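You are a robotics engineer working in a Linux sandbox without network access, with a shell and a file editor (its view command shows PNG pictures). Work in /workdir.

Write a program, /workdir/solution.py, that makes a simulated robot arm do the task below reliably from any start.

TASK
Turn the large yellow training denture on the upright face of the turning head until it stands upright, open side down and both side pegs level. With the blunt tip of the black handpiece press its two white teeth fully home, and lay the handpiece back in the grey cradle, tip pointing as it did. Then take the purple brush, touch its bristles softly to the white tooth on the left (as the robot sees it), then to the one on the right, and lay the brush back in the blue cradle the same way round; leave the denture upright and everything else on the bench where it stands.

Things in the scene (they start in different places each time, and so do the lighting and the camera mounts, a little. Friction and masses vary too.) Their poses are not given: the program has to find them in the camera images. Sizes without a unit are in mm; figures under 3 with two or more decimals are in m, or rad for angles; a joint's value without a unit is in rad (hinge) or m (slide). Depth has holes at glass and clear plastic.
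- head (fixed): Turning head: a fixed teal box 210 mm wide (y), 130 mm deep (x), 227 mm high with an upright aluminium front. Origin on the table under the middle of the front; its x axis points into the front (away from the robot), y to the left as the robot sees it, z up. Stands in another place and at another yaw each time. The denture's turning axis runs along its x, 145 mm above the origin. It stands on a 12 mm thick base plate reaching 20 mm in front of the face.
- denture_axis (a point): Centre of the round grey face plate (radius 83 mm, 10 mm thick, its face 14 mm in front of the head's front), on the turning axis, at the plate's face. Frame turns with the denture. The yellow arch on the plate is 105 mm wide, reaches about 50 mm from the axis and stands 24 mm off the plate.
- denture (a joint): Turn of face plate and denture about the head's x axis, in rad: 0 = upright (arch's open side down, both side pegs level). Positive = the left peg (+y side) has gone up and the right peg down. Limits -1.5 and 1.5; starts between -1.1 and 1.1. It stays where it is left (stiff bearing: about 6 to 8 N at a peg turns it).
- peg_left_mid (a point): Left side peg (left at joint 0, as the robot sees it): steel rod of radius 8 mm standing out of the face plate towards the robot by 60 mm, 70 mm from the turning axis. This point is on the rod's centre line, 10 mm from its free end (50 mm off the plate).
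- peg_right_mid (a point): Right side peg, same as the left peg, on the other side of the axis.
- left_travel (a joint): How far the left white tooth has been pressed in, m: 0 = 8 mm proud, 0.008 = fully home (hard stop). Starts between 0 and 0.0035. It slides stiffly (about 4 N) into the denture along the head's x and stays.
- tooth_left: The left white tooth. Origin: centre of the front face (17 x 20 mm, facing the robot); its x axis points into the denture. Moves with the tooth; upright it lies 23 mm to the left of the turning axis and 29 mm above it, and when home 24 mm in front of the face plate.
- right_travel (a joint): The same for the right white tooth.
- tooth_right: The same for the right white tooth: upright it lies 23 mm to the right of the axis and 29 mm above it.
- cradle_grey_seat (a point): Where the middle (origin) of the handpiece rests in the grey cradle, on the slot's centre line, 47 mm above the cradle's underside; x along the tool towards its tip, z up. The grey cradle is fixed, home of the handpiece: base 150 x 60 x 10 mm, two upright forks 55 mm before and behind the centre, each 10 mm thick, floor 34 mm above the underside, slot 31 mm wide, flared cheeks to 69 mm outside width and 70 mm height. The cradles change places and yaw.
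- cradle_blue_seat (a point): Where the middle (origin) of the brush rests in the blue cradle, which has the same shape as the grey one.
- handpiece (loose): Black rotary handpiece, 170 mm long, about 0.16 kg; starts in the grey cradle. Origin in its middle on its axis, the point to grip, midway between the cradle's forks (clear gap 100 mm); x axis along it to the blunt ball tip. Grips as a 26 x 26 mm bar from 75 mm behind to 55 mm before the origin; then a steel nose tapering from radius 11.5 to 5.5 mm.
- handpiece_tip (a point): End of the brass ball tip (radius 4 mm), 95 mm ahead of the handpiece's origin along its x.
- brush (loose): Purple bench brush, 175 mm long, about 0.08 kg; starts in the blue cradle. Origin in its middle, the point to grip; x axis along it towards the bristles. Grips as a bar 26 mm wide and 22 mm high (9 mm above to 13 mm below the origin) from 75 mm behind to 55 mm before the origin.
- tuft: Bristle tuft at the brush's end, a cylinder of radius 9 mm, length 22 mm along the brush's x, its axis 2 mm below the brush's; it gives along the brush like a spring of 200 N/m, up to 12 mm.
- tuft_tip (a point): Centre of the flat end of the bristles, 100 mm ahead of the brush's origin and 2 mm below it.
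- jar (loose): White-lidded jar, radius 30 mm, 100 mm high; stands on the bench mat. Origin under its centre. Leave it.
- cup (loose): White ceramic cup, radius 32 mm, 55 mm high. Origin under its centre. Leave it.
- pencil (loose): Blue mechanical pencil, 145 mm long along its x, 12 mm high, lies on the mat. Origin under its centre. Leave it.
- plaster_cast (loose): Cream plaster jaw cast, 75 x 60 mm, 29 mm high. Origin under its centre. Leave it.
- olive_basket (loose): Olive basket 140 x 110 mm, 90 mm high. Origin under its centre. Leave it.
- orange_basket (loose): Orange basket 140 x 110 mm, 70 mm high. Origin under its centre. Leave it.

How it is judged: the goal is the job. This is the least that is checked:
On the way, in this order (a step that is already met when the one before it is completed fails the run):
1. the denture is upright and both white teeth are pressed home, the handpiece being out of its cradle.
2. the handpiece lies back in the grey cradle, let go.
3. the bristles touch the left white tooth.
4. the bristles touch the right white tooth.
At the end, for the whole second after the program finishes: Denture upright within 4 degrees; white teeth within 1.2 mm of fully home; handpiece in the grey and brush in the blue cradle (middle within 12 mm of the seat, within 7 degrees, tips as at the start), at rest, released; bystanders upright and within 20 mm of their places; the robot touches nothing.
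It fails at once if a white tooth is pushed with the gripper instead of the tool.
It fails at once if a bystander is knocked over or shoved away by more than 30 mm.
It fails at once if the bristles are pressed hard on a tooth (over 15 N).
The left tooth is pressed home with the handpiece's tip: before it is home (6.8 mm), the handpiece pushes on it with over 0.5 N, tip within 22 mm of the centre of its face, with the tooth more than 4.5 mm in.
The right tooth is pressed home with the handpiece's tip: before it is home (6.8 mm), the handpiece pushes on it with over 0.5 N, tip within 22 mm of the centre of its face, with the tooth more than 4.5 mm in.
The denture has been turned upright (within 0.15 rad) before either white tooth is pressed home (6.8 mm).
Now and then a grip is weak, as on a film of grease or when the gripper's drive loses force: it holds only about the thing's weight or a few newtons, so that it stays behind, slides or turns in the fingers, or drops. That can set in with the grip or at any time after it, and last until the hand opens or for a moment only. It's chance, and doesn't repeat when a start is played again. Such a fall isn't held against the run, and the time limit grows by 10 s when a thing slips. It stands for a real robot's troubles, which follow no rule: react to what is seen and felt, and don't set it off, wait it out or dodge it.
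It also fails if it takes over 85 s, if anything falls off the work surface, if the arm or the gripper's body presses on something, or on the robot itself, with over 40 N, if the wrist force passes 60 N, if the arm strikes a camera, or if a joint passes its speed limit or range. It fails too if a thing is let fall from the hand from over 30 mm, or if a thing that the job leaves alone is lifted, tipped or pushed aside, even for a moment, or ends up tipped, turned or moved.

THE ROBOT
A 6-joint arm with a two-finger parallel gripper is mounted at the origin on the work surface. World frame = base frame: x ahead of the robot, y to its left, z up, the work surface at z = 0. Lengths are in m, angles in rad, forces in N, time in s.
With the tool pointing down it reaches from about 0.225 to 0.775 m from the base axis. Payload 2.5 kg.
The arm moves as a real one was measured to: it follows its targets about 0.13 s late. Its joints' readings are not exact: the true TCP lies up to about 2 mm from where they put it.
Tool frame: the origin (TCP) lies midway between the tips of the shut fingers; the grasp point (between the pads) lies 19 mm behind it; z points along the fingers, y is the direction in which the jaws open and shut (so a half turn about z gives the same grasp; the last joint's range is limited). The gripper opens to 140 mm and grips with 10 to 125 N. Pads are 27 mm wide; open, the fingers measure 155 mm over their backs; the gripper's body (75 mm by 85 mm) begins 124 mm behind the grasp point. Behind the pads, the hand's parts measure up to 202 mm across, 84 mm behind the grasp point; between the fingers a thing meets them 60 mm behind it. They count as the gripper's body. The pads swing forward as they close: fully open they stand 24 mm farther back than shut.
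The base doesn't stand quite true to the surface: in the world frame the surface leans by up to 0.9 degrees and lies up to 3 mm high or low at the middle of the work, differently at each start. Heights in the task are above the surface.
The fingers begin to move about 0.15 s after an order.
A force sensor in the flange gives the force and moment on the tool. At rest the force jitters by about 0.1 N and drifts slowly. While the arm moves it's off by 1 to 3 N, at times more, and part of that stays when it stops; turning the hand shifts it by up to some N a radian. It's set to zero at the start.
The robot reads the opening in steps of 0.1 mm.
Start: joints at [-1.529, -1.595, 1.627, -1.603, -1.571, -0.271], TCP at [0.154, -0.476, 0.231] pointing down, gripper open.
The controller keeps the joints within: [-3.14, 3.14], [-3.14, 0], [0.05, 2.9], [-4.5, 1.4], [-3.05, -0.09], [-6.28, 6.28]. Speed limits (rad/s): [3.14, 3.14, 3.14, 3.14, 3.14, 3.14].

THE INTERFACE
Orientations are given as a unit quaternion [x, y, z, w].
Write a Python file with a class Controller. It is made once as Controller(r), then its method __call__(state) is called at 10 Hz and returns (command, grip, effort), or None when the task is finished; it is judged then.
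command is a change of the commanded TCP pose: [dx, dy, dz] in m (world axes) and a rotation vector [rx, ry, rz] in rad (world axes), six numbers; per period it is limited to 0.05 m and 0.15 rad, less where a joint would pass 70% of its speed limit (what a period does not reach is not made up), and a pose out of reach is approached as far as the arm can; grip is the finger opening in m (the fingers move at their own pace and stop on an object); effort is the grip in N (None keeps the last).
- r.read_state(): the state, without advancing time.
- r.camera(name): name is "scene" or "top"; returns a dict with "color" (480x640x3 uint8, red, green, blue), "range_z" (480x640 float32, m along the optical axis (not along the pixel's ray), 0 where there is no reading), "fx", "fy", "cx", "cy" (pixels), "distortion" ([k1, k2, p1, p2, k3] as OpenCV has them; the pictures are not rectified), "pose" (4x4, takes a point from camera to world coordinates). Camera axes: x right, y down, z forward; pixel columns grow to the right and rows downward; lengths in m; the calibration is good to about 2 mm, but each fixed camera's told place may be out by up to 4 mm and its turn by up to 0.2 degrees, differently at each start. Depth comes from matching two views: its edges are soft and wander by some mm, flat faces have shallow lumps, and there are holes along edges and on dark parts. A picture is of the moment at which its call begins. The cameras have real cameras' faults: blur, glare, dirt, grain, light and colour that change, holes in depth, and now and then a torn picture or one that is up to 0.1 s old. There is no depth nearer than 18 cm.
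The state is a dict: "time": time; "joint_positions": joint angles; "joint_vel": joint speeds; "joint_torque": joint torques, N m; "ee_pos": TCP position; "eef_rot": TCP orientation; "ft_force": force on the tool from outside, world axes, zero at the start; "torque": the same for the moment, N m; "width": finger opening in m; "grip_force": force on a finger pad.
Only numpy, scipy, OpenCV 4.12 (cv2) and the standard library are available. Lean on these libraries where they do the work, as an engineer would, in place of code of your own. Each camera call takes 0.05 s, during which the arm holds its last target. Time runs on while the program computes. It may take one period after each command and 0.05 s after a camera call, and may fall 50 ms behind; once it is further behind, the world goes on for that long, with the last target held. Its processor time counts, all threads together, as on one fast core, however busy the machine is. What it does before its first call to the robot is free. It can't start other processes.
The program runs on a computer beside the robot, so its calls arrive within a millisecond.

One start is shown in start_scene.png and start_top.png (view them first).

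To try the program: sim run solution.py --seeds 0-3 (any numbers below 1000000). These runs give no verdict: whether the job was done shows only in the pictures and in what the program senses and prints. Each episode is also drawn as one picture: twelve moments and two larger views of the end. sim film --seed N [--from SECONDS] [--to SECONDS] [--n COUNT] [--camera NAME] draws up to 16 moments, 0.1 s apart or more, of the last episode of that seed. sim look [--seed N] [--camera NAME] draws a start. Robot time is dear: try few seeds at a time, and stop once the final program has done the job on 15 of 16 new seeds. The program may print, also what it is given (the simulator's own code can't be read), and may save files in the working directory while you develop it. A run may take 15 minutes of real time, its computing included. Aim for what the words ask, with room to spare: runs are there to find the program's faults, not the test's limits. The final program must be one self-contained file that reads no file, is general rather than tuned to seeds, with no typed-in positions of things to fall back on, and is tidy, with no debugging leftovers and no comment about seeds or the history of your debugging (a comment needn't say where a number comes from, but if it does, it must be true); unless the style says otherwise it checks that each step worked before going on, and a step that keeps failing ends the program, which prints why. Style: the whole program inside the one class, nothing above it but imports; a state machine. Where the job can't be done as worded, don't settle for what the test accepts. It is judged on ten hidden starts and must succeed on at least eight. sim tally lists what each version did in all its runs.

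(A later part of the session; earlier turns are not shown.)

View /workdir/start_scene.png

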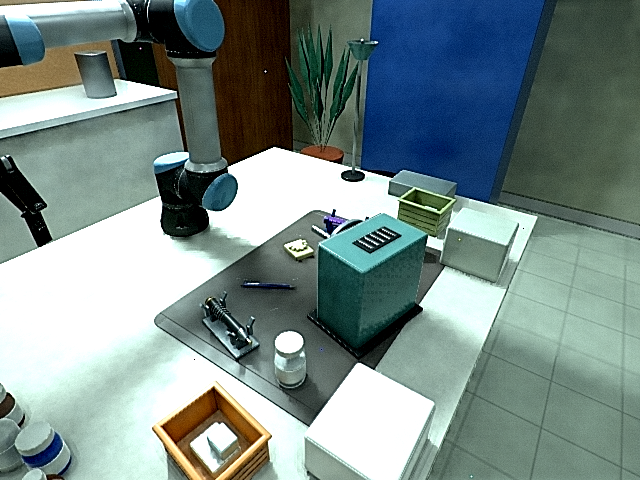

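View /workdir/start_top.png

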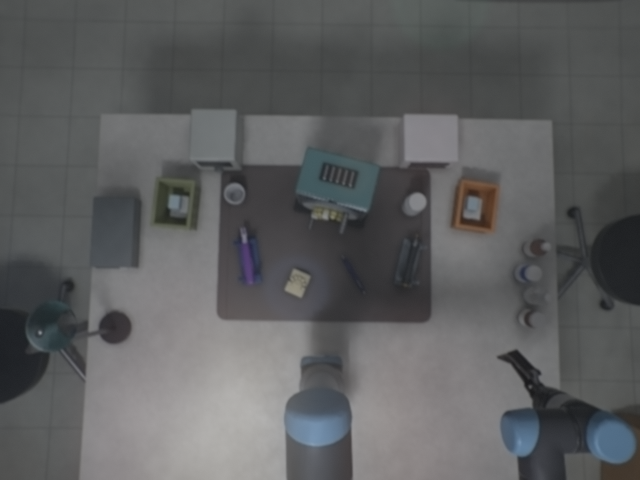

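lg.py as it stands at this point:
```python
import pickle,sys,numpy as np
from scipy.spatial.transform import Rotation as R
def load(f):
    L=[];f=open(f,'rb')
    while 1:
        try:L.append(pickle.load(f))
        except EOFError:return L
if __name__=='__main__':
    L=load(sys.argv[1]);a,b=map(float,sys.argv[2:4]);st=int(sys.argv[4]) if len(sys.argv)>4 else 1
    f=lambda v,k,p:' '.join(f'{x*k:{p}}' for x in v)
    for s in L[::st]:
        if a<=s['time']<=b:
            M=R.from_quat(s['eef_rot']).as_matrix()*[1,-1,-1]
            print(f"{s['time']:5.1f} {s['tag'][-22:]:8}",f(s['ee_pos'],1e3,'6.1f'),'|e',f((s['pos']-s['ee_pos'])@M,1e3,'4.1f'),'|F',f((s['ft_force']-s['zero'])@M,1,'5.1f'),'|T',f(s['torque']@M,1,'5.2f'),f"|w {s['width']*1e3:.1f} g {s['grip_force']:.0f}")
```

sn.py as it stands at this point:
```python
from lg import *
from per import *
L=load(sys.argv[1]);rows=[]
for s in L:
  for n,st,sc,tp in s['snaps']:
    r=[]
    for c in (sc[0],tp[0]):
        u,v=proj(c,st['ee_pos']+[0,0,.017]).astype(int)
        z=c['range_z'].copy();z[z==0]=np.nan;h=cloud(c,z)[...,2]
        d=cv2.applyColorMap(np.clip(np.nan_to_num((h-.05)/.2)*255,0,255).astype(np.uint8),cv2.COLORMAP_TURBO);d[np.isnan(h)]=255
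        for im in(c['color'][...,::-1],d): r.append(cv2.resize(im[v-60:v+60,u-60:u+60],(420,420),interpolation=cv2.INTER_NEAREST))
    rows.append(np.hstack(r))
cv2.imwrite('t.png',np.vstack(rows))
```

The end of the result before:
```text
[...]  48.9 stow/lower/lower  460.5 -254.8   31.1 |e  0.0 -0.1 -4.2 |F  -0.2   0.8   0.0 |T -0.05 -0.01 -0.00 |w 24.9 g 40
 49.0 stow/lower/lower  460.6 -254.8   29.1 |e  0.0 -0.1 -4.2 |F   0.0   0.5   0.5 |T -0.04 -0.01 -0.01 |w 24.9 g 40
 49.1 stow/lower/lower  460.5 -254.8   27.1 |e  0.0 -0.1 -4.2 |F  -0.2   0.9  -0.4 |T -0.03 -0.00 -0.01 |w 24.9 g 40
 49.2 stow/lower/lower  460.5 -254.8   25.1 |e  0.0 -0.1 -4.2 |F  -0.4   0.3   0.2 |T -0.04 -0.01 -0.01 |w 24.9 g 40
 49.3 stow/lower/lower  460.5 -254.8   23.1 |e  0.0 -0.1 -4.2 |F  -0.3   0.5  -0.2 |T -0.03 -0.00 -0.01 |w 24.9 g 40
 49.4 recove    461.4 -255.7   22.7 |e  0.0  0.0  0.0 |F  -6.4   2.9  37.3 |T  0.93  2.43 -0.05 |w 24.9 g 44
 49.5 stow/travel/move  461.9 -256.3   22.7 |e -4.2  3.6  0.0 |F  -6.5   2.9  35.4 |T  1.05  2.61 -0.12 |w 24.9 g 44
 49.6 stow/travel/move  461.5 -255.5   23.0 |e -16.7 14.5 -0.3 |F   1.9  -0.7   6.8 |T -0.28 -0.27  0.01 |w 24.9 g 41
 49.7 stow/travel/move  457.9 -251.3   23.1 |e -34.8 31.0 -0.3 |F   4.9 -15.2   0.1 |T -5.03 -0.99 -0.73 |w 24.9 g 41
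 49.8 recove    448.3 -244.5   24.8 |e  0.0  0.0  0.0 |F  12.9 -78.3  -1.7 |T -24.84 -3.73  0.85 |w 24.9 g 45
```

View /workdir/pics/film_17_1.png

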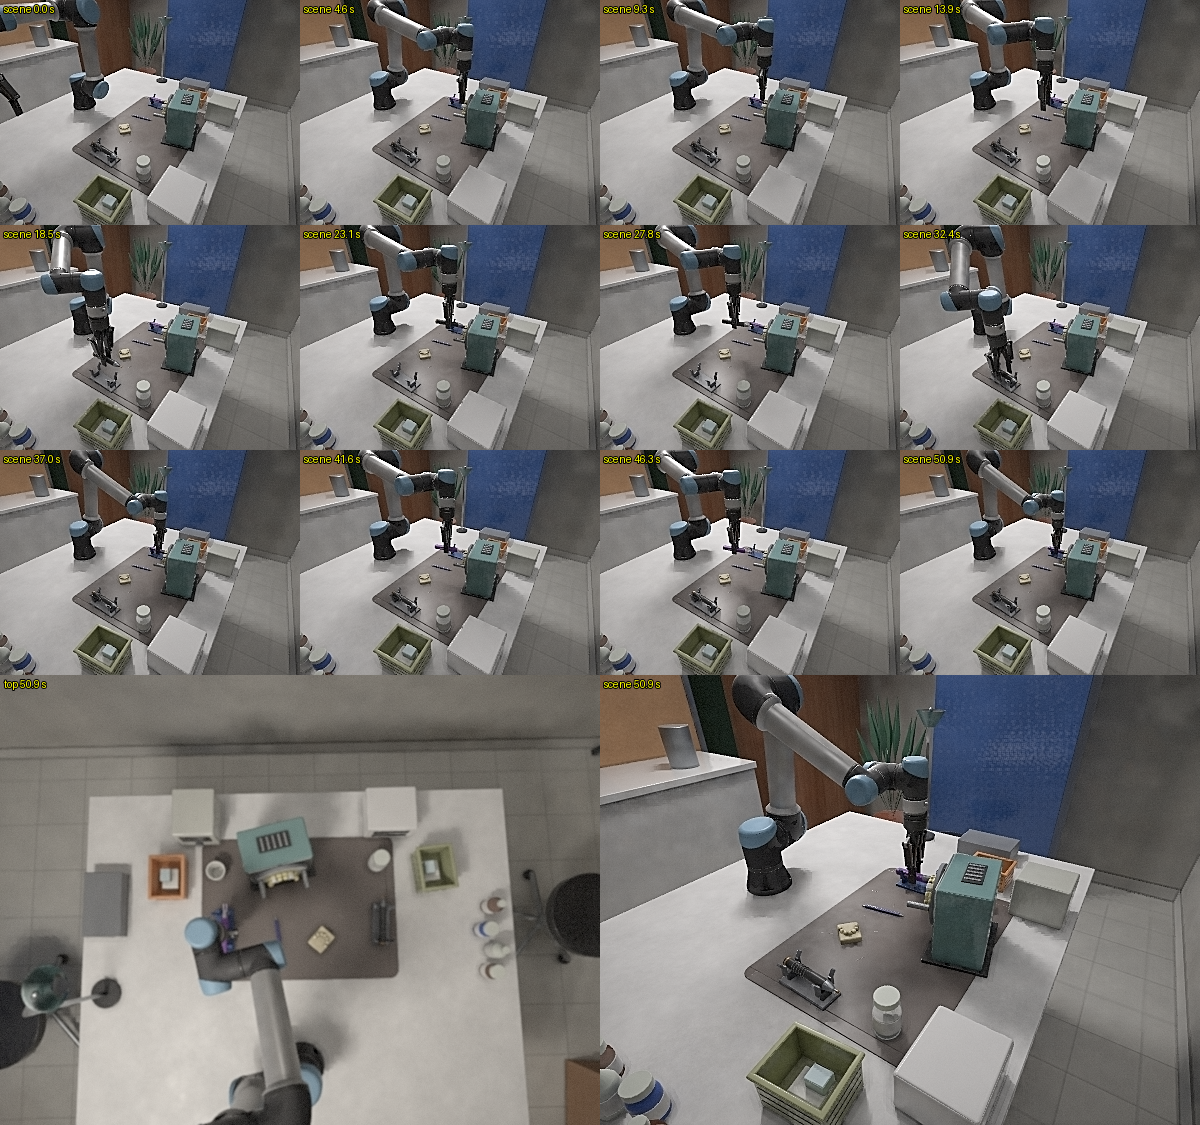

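```bash
cd /workdir; python3 lg.py logs/*9955.pkl 21.5 23.8; echo; python3 lg.py logs/*9955.pkl 36 38.5 | tail -22; echo;  python3 lg.py logs/*9954.pkl 0 40 | grep -A14 -B3 "stow/lower" | head -30; python3 lg.py logs/*9954.pkl 3 17 2
```

```bash
cd /workdir; cat > sn.py <<'E'
from lg import *
import cv2
T=[]
for f in sys.argv[1:]:
 for s in load(f):
  for c,col,cl,K,pose,dist,a in s['snaps']:
    if c!='scene':continue
    ce=a['head']+a['head_axes']@[-.199,0,.174];P=((cl-ce)@a['head_axes']).reshape(-1,3)
    m=(abs(P[:,1])<.025)&(abs(P[:,0])<.125)&(abs(P[:,2])<.06)
    im=np.zeros((200,400,3),np.uint8);cv2.rectangle(im,(200-120,100-21),(200+88,100+21),(90,90,90))
    for x,y,z in P[m]: cv2.circle(im,(int(200+x*1600),int(100-z*1600)),1,[int(k) for k in cv2.applyColorMap(np.uint8([[(y+.025)/.05*255]]),cv2.COLORMAP_JET)[0,0]],-1)
    cv2.putText(im,f"{f[-9:-4]} {s['time']:.0f} {a['tool']}",(5,190),0,.5,(255,255,255));T.append(im)
while len(T)%4:T.append(T[0]*0)
cv2.imwrite('t.png',np.vstack([np.hstack(T[i:i+4]) for i in range(0,len(T),4)]))
E
python3 sn.py logs/*995?.pkl
```

View /workdir/t.png

```text
 21.6 e/press_/advanc/advanc  500.2   24.1  153.0 |e  2.4 -0.0  0.2 |F  -2.4   0.4   0.2 |T -0.05  0.66 -0.01 |w 25.2 g 27
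 21.7 e/press_/advanc/advanc  501.1   24.0  153.0 |e  2.5 -0.0  0.2 |F  -2.1   0.2   0.6 |T -0.05  0.64 -0.01 |w 25.2 g 27
 21.8 e/press_/advanc/advanc  502.1   23.7  153.0 |e  2.5 -0.0  0.2 |F  -1.9   0.4   0.3 |T -0.05  0.62 -0.01 |w 25.2 g 26
 21.9 e/press_/advanc/advanc  503.1   23.5  153.0 |e  2.5 -0.0  0.2 |F  -1.6  -0.0   0.4 |T -0.04  0.60 -0.02 |w 25.2 g 26
 22.0 e/press_/advanc/advanc  504.1   23.3  153.0 |e  2.5 -0.0  0.2 |F  -1.6  -0.3   0.2 |T -0.04  0.58 -0.00 |w 25.2 g 25
 22.1 e/press_/advanc/advanc  505.0   23.1  153.0 |e  2.5 -0.0  0.2 |F  -3.4  -0.1   0.7 |T -0.03  1.19 -0.01 |w 24.6 g 46
 22.2 e/press_/advanc/advanc  505.8   23.0  153.0 |e  2.7 -0.0  0.3 |F  -4.4  -0.2   1.2 |T -0.05  1.21 -0.02 |w 24.6 g 46
 22.3 e/press_/advanc/advanc  506.8   22.8  153.0 |e  2.7 -0.0  0.2 |F  -4.0   0.0   1.2 |T -0.04  1.22 -0.01 |w 24.6 g 46
 22.4 e/press_/advanc/advanc  507.8   22.6  153.0 |e  2.7 -0.0  0.2 |F  -4.0   0.3   1.1 |T -0.04  1.21 -0.02 |w 24.6 g 46
 22.5 e/press_/advanc/advanc  508.8   22.4  153.0 |e  2.7 -0.0  0.3 |F  -4.2  -0.4   1.2 |T -0.04  1.22 -0.01 |w 24.6 g 46
 22.6 e/press_/advanc/advanc  509.7   22.2  153.0 |e  2.7 -0.0  0.3 |F  -4.0  -0.1   0.8 |T -0.03  1.21 -0.02 |w 24.6 g 46
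 22.7 e/press_/advanc/advanc  510.7   22.0  153.0 |e  2.7 -0.0  0.3 |F  -4.1  -0.1   0.8 |T -0.01  1.22 -0.01 |w 24.6 g 46
 22.8 use/move  511.7   21.8  153.0 |e  0.0 -0.0  0.3 |F  -4.3  -0.3   1.3 |T -0.03  1.22 -0.00 |w 24.6 g 46
 22.9 use/move  512.1   21.7  153.0 |e -6.4 -0.0  0.3 |F  -4.9   0.5   1.4 |T -0.02  1.43 -0.01 |w 24.6 g 46
 23.0 use/move  510.9   21.8  153.0 |e -13.9  0.0  0.2 |F  -0.3   0.5  -0.3 |T -0.03 -0.11 -0.01 |w 24.6 g 46
 23.1 use/move  505.9   22.9  153.1 |e -14.8  0.0  0.1 |F   0.5   0.1   0.2 |T -0.03 -0.08 -0.01 |w 24.6 g 46
 23.2 use/move  498.8   24.4  153.1 |e -9.2  0.0  0.1 |F   0.4   0.2   0.9 |T -0.03  0.02 -0.01 |w 24.6 g 46
 23.3 w_t/show_t/travel/move  493.2   25.6  153.1 |e -8.2 -0.0  0.0 |F  -0.3   0.5  -0.1 |T -0.03  0.07 -0.01 |w 24.6 g 46
 23.4 w_t/show_t/travel/move  489.8   26.3  153.1 |e -22.1  0.0  0.0 |F   0.6   1.2   0.4 |T -0.02 -0.05 -0.01 |w 24.6 g 46
 23.5 w_t/show_t/travel/move  483.6   27.6  153.0 |e -39.4 -2.0  0.1 |F   1.8   0.3   0.8 |T -0.03 -0.22 -0.01 |w 24.6 g 46
 23.6 w_t/show_t/travel/move  468.8   30.3  152.9 |e -30.0 -18.0 -0.0 |F   2.6   0.7   0.2 |T  0.01 -0.17 -0.00 |w 24.6 g 46
 23.7 w_t/show_t/travel/move  450.1   30.2  152.9 |e -13.3 -18.6 -0.1 |F  -0.7   2.0  -0.2 |T  0.22  0.25 -0.01 |w 24.6 g 46
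 23.8 tow/show_t/show_t/wait  439.1   21.8  152.8 |e -4.3 -8.1 -0.2 |F  -0.7   0.5   0.6 |T -0.16  0.12 -0.01 |w 24.6 g 46

 36.2 w_t/show_t/travel/move  410.9 -132.2  102.5 |e -6.0 68.6 22.0 |F   0.9   0.0  -1.9 |T -0.05  0.06  0.00 |w 24.9 g 40
 36.3 w_t/show_t/travel/move  415.3 -100.9  112.9 |e -5.0 69.1 22.5 |F  -0.6   1.0  -0.4 |T -0.03 -0.00 -0.01 |w 24.9 g 40
 36.4 w_t/show_t/travel/move  420.3  -69.4  123.6 |e -4.3 64.8 21.2 |F   0.6  -1.0  -3.1 |T -0.03 -0.01 -0.01 |w 24.9 g 40
 36.5 w_t/show_t/travel/move  425.3  -38.6  134.2 |e -3.2 49.6 16.2 |F   0.4  -0.1  -1.9 |T  0.06 -0.01  0.00 |w 24.9 g 40
 36.6 w_t/show_t/travel/move  429.5  -12.1  143.3 |e -1.8 27.1  8.8 |F  -0.2   0.9  -0.9 |T  0.19 -0.00 -0.01 |w 24.9 g 40
 36.7 use/show_t/show_t/wait  432.0    5.1  149.2 |e -0.7  9.7  3.1 |F   0.7   1.2  -1.1 |T  0.22  0.02 -0.00 |w 24.9 g 40
 36.8 use/show_t/show_t/wait  432.9   12.4  151.7 |e -0.2  2.3  0.8 |F   0.7   0.9  -1.1 |T  0.11 -0.00 -0.01 |w 24.9 g 40
 36.9 use/move  433.1   14.3  152.2 |e  2.2  1.5  0.2 |F   0.5  -0.3  -1.3 |T  0.01 -0.00 -0.00 |w 24.9 g 40
 37.2 use/move  433.6   14.8  152.4 |e  9.9  4.7  0.1 |F   0.3  -0.2  -1.6 |T -0.04  0.03 -0.00 |w 24.9 g 40
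 37.3 use/move  436.4   15.5  152.5 |e 21.1 10.1  0.1 |F   0.1  -0.1  -1.5 |T -0.08  0.10 -0.01 |w 24.9 g 40
 37.4 use/move  444.3   17.4  152.7 |e 27.5 13.2 -0.1 |F  -1.1   0.6  -0.9 |T -0.08  0.12 -0.00 |w 24.9 g 40
 37.5 use/move  457.2   20.4  152.9 |e 23.6 11.4 -0.2 |F   0.4  -0.8  -2.2 |T -0.04  0.02 -0.01 |w 24.9 g 40
 37.6 use/move  470.5   23.7  153.0 |e 13.3  6.5 -0.1 |F   0.7  -0.8  -1.0 |T  0.00 -0.10 -0.01 |w 24.9 g 40
 37.7 dvanc/advanc/tare/wait  479.6   26.0  152.9 |e  4.9  2.4  0.1 |F   0.6   0.3  -0.8 |T  0.03 -0.13 -0.00 |w 24.9 g 40
 37.8 dvanc/advanc/tare/wait  483.6   27.0  152.9 |e  1.3  0.6  0.2 |F   1.1   0.2  -1.5 |T  0.01 -0.07 -0.00 |w 24.9 g 40
 37.9 dvanc/advanc/tare/wait  484.6   27.3  152.9 |e  0.3  0.1  0.1 |F   0.7  -0.3  -1.2 |T -0.02 -0.02 -0.00 |w 24.9 g 40
 38.0 e/press_/advanc/advanc  484.8   27.3  153.0 |e  1.1  0.0  0.1 |F   0.0   0.0   0.0 |T -0.02 -0.01  0.00 |w 24.9 g 40
 38.1 e/press_/advanc/advanc  485.0   27.3  153.0 |e  1.9  0.0  0.1 |F   0.1  -0.8  -0.1 |T -0.03  0.01 -0.00 |w 24.9 g 40
 38.2 e/press_/advanc/advanc  485.8   27.2  153.0 |e  2.2  0.0  0.1 |F  -0.4  -0.4  -0.6 |T -0.02 -0.01 -0.01 |w 24.9 g 40
 38.3 e/press_/advanc/advanc  486.7   27.0  153.0 |e  2.2 -0.0  0.1 |F  -0.4  -0.8  -0.3 |T -0.03 -0.01 -0.00 |w 24.9 g 40
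 38.4 e/press_/advanc/advanc  487.6   26.8  153.0 |e  2.2 -0.0  0.1 |F  -0.2  -0.1  -0.3 |T -0.02 -0.01 -0.01 |w 24.9 g 40
 38.5 e/press_/advanc/advanc  488.6   26.6  153.0 |e  2.2  0.0  0.1 |F  -0.2  -0.5  -0.6 |T -0.02 -0.01 -0.01 |w 24.9 g 40

 34.9 /lower/lower/tare/wait  475.9 -277.5   57.4 |e  0.2 -0.2 -4.3 |F   0.1  -0.4  -0.8 |T -0.00  0.05 -0.01 |w 24.7 g 40
 35.0 /lower/lower/tare/wait  475.9 -277.5   54.0 |e  0.2 -0.1 -0.9 |F   0.4   0.0  -0.4 |T -0.01  0.04  0.00 |w 24.7 g 40
 35.0 /lower/lower/tare/wait  476.0 -277.5   53.2 |e  0.2 -0.1 -0.0 |F  -0.3  -0.2  -0.1 |T -0.01  0.04 -0.01 |w 24.7 g 40
 35.1 stow/lower/lower  476.0 -277.6   53.0 |e  0.1 -0.1 -1.9 |F   0.0   0.0   0.0 |T -0.01  0.04 -0.00 |w 24.7 g 40
 35.2 stow/lower/lower  476.1 -277.6   52.7 |e -0.0 -0.0 -3.6 |F  -0.4  -0.0  -0.2 |T -0.01  0.03 -0.00 |w 24.7 g 40
 35.4 stow/lower/lower  476.1 -277.6   51.2 |e -0.0 -0.1 -4.1 |F   0.6   0.1   0.6 |T -0.01  0.04  0.00 |w 24.7 g 40
 35.5 stow/lower/lower  476.0 -277.6   49.3 |e  0.0 -0.1 -4.2 |F  -0.2   0.2   0.3 |T -0.01  0.04 -0.01 |w 24.7 g 40
 35.5 stow/lower/lower  476.0 -277.6   47.3 |e  0.0 -0.1 -4.2 |F  -0.5   0.4   0.7 |T -0.01  0.03 -0.00 |w 24.7 g 40
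 35.6 stow/lower/lower  476.2 -277.7   45.5 |e -0.1  0.0  0.0 |F  -1.1   0.1   7.5 |T  0.18  0.09  0.02 |w 24.7 g 41
 35.8 stow/set_ja/wait  476.1 -278.0   44.4 |e -0.0  0.4  1.1 |F   0.8  -5.0  -1.2 |T -1.43  0.12 -0.21 |w 24.7 g 40
 35.9 stow/set_ja/wait  475.9 -278.1   45.0 |e  0.2  0.5  0.5 |F   0.1  -3.1  -0.5 |T -1.10  0.10 -0.16 |w 24.7 g 40
 36.0 stow/set_ja/wait  476.1 -277.8   45.4 |e  0.0  0.2  0.1 |F   0.1   0.2   1.9 |T  0.01  0.04 -0.00 |w 34.7 g 0
 36.0 stow/set_ja/wait  476.1 -277.7   45.5 |e  0.0  0.0  0.0 |F   0.4  -0.1   1.1 |T -0.01  0.05 -0.00 |w 55.6 g 0
 36.1 stow/move  476.1 -277.7   45.5 |e  0.1  0.0  4.6 |F  -0.1   0.1   1.3 |T -0.00  0.04 -0.00 |w 56.0 g 0
 36.2 stow/move  476.0 -277.6   46.2 |e  0.5  0.0 20.6 |F  -0.0   0.5   1.0 |T -0.01  0.05 -0.01 |w 56.0 g 0
 36.4 stow/move  475.9 -277.5   51.4 |e  1.1  0.1 44.1 |F  -0.0   0.3   0.1 |T -0.00  0.07 -0.00 |w 56.0 g 0
 36.5 stow/move  475.9 -277.5   66.5 |e  1.3  0.2 57.7 |F  -0.3  -1.4  -0.3 |T -0.01  0.06  0.00 |w 56.0 g 0
 36.5 stow/move  476.3 -277.9   91.5 |e  0.7  0.4 49.4 |F  -0.3   0.0   0.7 |T -0.02  0.05 -0.01 |w 56.0 g 0
 36.6 stow/move  476.6 -278.2  117.9 |e -0.0  0.5 27.7 |F  -0.6   0.1   3.2 |T -0.01  0.04 -0.00 |w 56.0 g 0
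 36.8 check/travel/move  476.6 -278.1  135.8 |e -1.9  6.4  9.5 |F   0.0  -0.3   2.6 |T -0.01  0.04 -0.01 |w 56.0 g 0
 36.9 check/travel/move  476.3 -276.9  143.3 |e -7.1 26.8  1.1 |F  -0.6  -0.8   1.7 |T -0.09  0.03 -0.01 |w 56.0 g 0
 37.0 check/travel/move  475.7 -269.6  144.7 |e -14.6 57.1 -1.9 |F   1.3  -1.6   1.3 |T -0.25 -0.02 -0.00 |w 56.0 g 0
 37.0 check/travel/move  474.6 -249.1  144.2 |e -20.0 80.5 -3.3 |F   0.2  -3.8   1.8 |T -0.28 -0.02 -0.01 |w 56.0 g 0
  3.1 turn/move  543.7    8.6  221.9 |e  0.1  0.0 -12.3 |F  -2.2  -0.5  -0.2 |T  0.00  0.05 -0.01 |w 44.0 g 0
  3.3 turn/move  544.1    8.7  210.5 |e -0.0  0.0 -14.3 |F  -1.1  -0.4  -0.4 |T  0.01  0.05 -0.00 |w 44.0 g 0
  3.5 turn/move  544.3    8.7  197.4 |e -0.0  0.0 -10.3 |F  -1.5  -0.5  -0.4 |T -0.00  0.04 -0.01 |w 44.0 g 0
  3.7 turn/clasp/tare/wait  544.4    8.7  188.2 |e  0.0 -0.0 -2.0 |F  -1.7  -0.2  -0.9 |T -0.01  0.05 -0.01 |w 44.0 g 0
  3.9 turn/clasp/tare/wait  544.5    8.7  186.3 |e  0.0 -0.0 -0.1 |F  -1.5   0.2  -0.1 |T  0.01  0.06 -0.00 |w 44.0 g 0
  4.1 turn/clasp  544.5    8.7  186.2 |e  0.0  0.0 -0.0 |F  -0.3   0.0  -0.1 |T  0.01  0.05  0.00 |w 44.0 g 0
  4.3 turn/clasp  544.5    8.7  186.2 |e  0.0 -0.0 -0.0 |F   0.0   0.0   0.1 |T  0.02  0.04 -0.00 |w 25.3 g 0
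  4.5 turn/clasp/centre  544.4   10.9  186.5 |e -0.0 -0.5 -0.3 |F  -2.5  13.2   6.3 |T  4.68  0.76  0.03 |w 15.2 g 10
  4.7 turn/clasp/centre  544.4   11.3  186.5 |e -0.0 -0.0 -0.3 |F  -1.9   5.8   5.3 |T  2.05  0.61  0.01 |w 15.2 g 10
  4.9 turn/clasp/centre  544.4   11.5  186.5 |e -0.0  0.1 -0.3 |F  -2.1   1.4   4.2 |T  0.66  0.54  0.00 |w 15.2 g 10
  5.1 turn      544.4   11.6  186.5 |e -0.0  2.4 -2.3 |F  -1.6  -0.1   4.0 |T  0.16  0.53 -0.01 |w 15.2 g 10
  5.3 turn      544.4   13.2  185.0 |e -0.1  5.1 -5.2 |F  -3.8  -3.7   8.1 |T -1.20  1.31 -0.02 |w 15.2 g 11
  5.5 turn      544.3   17.0  180.7 |e -0.1  5.0 -5.9 |F  -3.0  -6.8   6.1 |T -2.09  1.03 -0.04 |w 15.2 g 11
  5.7 turn      544.2   20.6  175.8 |e -0.1  4.4 -6.3 |F  -2.9  -6.0   6.9 |T -2.10  1.03 -0.03 |w 15.2 g 11
  5.9 turn      544.2   23.8  170.5 |e -0.1  3.7 -6.6 |F  -3.9  -4.9   7.0 |T -1.70  1.13 -0.03 |w 15.2 g 11
  6.1 turn      544.1   26.6  165.0 |e -0.1  3.1 -6.8 |F  -3.3  -3.9   7.8 |T -1.18  1.22 -0.02 |w 15.2 g 11
  6.3 turn      544.1   29.1  159.2 |e -0.1  2.4 -6.9 |F  -3.6  -2.6   8.7 |T -0.69  1.28 -0.02 |w 15.2 g 11
  6.5 turn      544.1   31.1  153.3 |e -0.1  1.7 -7.0 |F  -4.0  -0.6   8.6 |T -0.21  1.35 -0.01 |w 15.2 g 11
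  6.7 turn      544.1   32.6  147.3 |e -0.0  1.0 -7.1 |F  -4.2   1.1   8.8 |T  0.30  1.38 -0.01 |w 15.2 g 12
  6.9 turn/wait  544.2   33.8  141.2 |e -0.0  0.1 -4.1 |F  -4.1   2.1   7.8 |T  0.81  1.41  0.00 |w 15.2 g 12
  7.1 turn/centre  544.2   34.2  137.8 |e -0.0 -0.1 -0.7 |F  -4.0   2.2   8.2 |T  0.87  1.30 -0.01 |w 15.2 g 12
  7.3 turn/centre  544.2   34.3  137.6 |e -0.0  0.0 -0.5 |F  -4.0   0.8   8.0 |T  0.44  1.37 -0.01 |w 15.2 g 12
  7.5 turn/set_ja/wait  544.2   34.3  137.6 |e -0.0  0.0 -0.5 |F  -4.0  -0.2   8.0 |T  0.18  1.37 -0.01 |w 15.2 g 12
  7.7 turn/set_ja/wait  544.2   34.3  137.1 |e -0.0  0.0 -0.0 |F   0.0  -1.0   0.2 |T -0.00  0.05  0.00 |w 29.9 g 0
  7.9 level/move  544.1   34.2  138.0 |e  0.1 -1.6 20.1 |F  -0.4  -0.9  -0.0 |T  0.01  0.05 -0.01 |w 29.9 g 0
  8.1 level/move  543.9   32.8  156.1 |e  0.0 -1.8 22.9 |F   0.4  -0.6  -0.8 |T  0.01  0.05  0.01 |w 29.9 g 0
  8.3 level/set_ja/wait  543.9   31.1  176.7 |e -0.3 -0.1  2.3 |F  -0.2  -0.3   1.2 |T -0.00  0.06 -0.00 |w 29.9 g 0
  8.5 level/set_ja/wait  543.6   31.0  178.9 |e -0.0  0.0  0.1 |F  -0.1  -0.8  -0.7 |T  0.01  0.05  0.00 |w 0.3 g 0
  8.7 level/feel_p/tare/wait  543.5   31.0  179.0 |e  0.0  0.0  0.0 |F  -0.0  -0.6  -0.9 |T  0.01  0.05 -0.00 |w 0.0 g 0
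  8.9 level/feel_p  543.5   31.0  179.0 |e -0.0  0.0 -1.2 |F   0.0   0.0   0.0 |T  0.01  0.06 -0.01 |w 0.0 g 0
  9.1 level/feel_p  543.6   31.0  177.9 |e -0.1  0.0 -2.5 |F   0.5   0.3   0.4 |T  0.01  0.05 -0.00 |w 0.0 g 0
  9.3 level/feel_p  543.5   31.0  175.6 |e -0.0  0.0 -2.6 |F  -0.4   0.1   1.2 |T  0.01  0.06 -0.00 |w 0.0 g 0
  9.5 level/feel_p  543.5   31.0  173.2 |e -0.0 -0.0 -2.6 |F   0.1  -0.5   1.3 |T  0.00  0.05  0.00 |w 0.0 g 0
  9.7 level/feel_p  543.5   31.0  170.8 |e -0.0  0.0 -2.6 |F  -0.5  -0.1   1.0 |T  0.01  0.05  0.01 |w 0.0 g 0
  9.9 level/feel_p  543.5   31.0  168.4 |e -0.0  0.0 -2.6 |F   0.0  -0.2   1.3 |T  0.01  0.05 -0.00 |w 0.0 g 0
 10.1 level/feel_p  543.5   31.0  166.0 |e -0.0 -0.0 -2.6 |F   0.6   0.4   0.8 |T  0.01  0.05  0.00 |w 0.0 g 0
 10.3 level/feel_p  543.5   31.0  163.6 |e -0.0  0.0 -2.6 |F  -0.2  -0.6   1.1 |T  0.01  0.05 -0.01 |w 0.0 g 0
 10.5 level/feel_p  543.5   31.0  161.2 |e -0.0 -0.0 -2.6 |F  -0.6   0.1   1.5 |T  0.01  0.05 -0.01 |w 0.0 g 0
 10.7 level/push_p/move  543.6   31.0  159.1 |e -0.1 -0.0 -3.1 |F  -2.6   1.0   7.7 |T  0.43  0.97  0.01 |w 0.0 g 3
 10.9 level/push_p/move  543.6   31.4  156.7 |e -0.2 -0.4 -3.4 |F  -2.8   3.2   8.0 |T  1.23  0.92  0.02 |w 0.0 g 4
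 11.1 level/push_p/move  543.6   31.7  153.9 |e -0.2 -0.7 -3.4 |F  -2.0   5.7   8.3 |T  2.02  0.84  0.03 |w 0.0 g 4
 11.3 level/push_p/wait  543.6   32.0  151.4 |e -0.1 -1.0 -0.9 |F  -2.0   7.0   7.4 |T  2.53  0.66  0.03 |w 0.0 g 4
 11.5 level/move  543.7   31.9  151.0 |e -0.1 -0.9  3.2 |F  -1.9   6.5   7.5 |T  2.20  0.61  0.02 |w 0.0 g 4
 11.7 level/move  543.4   31.1  155.2 |e -18.4 -0.1 22.4 |F  -0.3  -0.1  -0.7 |T  0.00  0.06 -0.00 |w 0.0 g 0
 11.9 level/move  528.9   26.8  174.5 |e -10.1 -43.5  5.2 |F   0.4   2.2   1.8 |T  0.30  0.16  0.01 |w 0.0 g 0
 12.1 level/move  521.7  -13.4  179.5 |e -1.0 -57.0  0.0 |F  -0.5   0.1   1.5 |T  0.05  0.08 -0.01 |w 0.0 g 0
 12.3 level/move  523.8  -66.0  179.6 |e  8.7 -44.1 -3.7 |F  -1.3   0.5   1.7 |T  0.01  0.06 -0.01 |w 0.0 g 0
 12.5 level/move  534.3 -104.6  176.4 |e 16.0 -5.0 -6.7 |F  -0.0  -1.7   1.1 |T -0.22  0.14  0.00 |w 0.0 g 0
 12.7 level/feel_p/tare/wait  548.9 -108.8  170.6 |e  1.8 -0.2 -0.6 |F  -0.1   0.1   0.4 |T -0.01 -0.01 -0.00 |w 0.0 g 0
 12.9 level/feel_p  550.5 -108.8  170.0 |e  0.1 -0.0 -1.2 |F   0.0   0.0   0.0 |T  0.01  0.05 -0.00 |w 0.0 g 0
 13.1 level/feel_p  550.6 -108.8  169.0 |e -0.1  0.0 -2.5 |F  -0.1  -0.2   0.2 |T  0.01  0.06  0.00 |w 0.0 g 0
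 13.3 level/feel_p  550.6 -108.8  166.6 |e -0.1 -0.0 -2.6 |F   0.0  -0.5   0.1 |T  0.01  0.06 -0.00 |w 0.0 g 0
 13.5 level/feel_p  550.6 -108.9  164.2 |e -0.0  0.0 -2.6 |F   0.7   0.1  -0.1 |T  0.01  0.05 -0.00 |w 0.0 g 0
 13.7 level/feel_p  550.6 -108.8  161.8 |e -0.0 -0.0 -2.6 |F   0.6  -0.1   0.2 |T  0.00  0.04  0.01 |w 0.0 g 0
 13.9 level/feel_p  550.6 -108.9  159.4 |e -0.0  0.0 -2.6 |F   0.2  -0.2   0.1 |T  0.00  0.04 -0.00 |w 0.0 g 0
 14.1 level/feel_p  550.6 -108.8  157.0 |e -0.0  0.0 -2.6 |F  -0.1   0.2   0.3 |T  0.00  0.05  0.00 |w 0.0 g 0
 14.3 level/feel_p  550.6 -108.8  154.6 |e -0.0 -0.0 -2.6 |F   0.6  -0.2   0.1 |T  0.01  0.05 -0.00 |w 0.0 g 0
 14.5 level/feel_p  550.6 -108.8  152.2 |e -0.0  0.0 -2.6 |F   0.4  -0.1  -0.1 |T  0.01  0.06 -0.01 |w 0.0 g 0
 14.7 level/push_p/move  550.7 -108.9  150.1 |e -0.1  0.1 -2.9 |F  -2.7   0.9   6.6 |T  0.31  0.87  0.02 |w 0.0 g 3
 14.9 level/push_p/wait  550.7 -109.0  147.9 |e -0.1  0.2 -1.9 |F  -2.5  -0.6   6.4 |T  0.03  0.81  0.00 |w -0.0 g 3
 15.1 level/push_p/wait  550.7 -109.1  146.6 |e -0.1  0.2 -0.6 |F  -2.2  -1.0   6.6 |T -0.07  0.76  0.00 |w -0.0 g 3
 15.3 level/move  550.6 -109.0  146.9 |e  0.4  0.1 16.1 |F   0.0  -0.6  -0.5 |T  0.04  0.06 -0.01 |w -0.0 g 0
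 15.5 level/move  547.5 -109.1  160.9 |e -21.6 20.4 14.6 |F   3.4   0.1   0.0 |T  0.00 -0.22 -0.00 |w -0.0 g 0
 15.7 level/move  527.5  -90.7  174.0 |e -2.9 54.3  1.2 |F   1.7  -2.6  -0.0 |T -0.16  0.16 -0.01 |w 0.0 g 0
 15.9 level/move  522.7  -40.7  175.1 |e -0.5 57.5 -0.0 |F  -0.3  -0.3  -0.5 |T -0.02  0.05 -0.01 |w -0.0 g 0
 16.1 level/move  521.6   10.3  174.6 |e 19.6 19.6 -8.1 |F  -1.3   1.2  -0.9 |T  0.19  0.17 -0.00 |w -0.0 g 0
 16.3 level/feel_p/tare/wait  537.3   29.7  168.2 |e  6.6  1.0 -2.8 |F   1.1  -0.4   0.6 |T  0.06 -0.06 -0.01 |w -0.0 g 0
 16.5 level/feel_p/tare/wait  543.4   30.9  165.6 |e  0.4  0.0 -0.0 |F   0.1  -0.5   0.1 |T  0.01  0.04 -0.00 |w -0.0 g 0
 16.7 level/feel_p  543.8   31.0  165.3 |e -0.0  0.0 -2.2 |F   0.3  -0.4   0.8 |T  0.01  0.05 -0.01 |w 0.0 g 0
 16.9 level/feel_p  543.8   31.0  163.3 |e -0.0 -0.0 -2.6 |F   0.4   0.0   0.4 |T  0.00  0.05  0.00 |w -0.0 g 0
```

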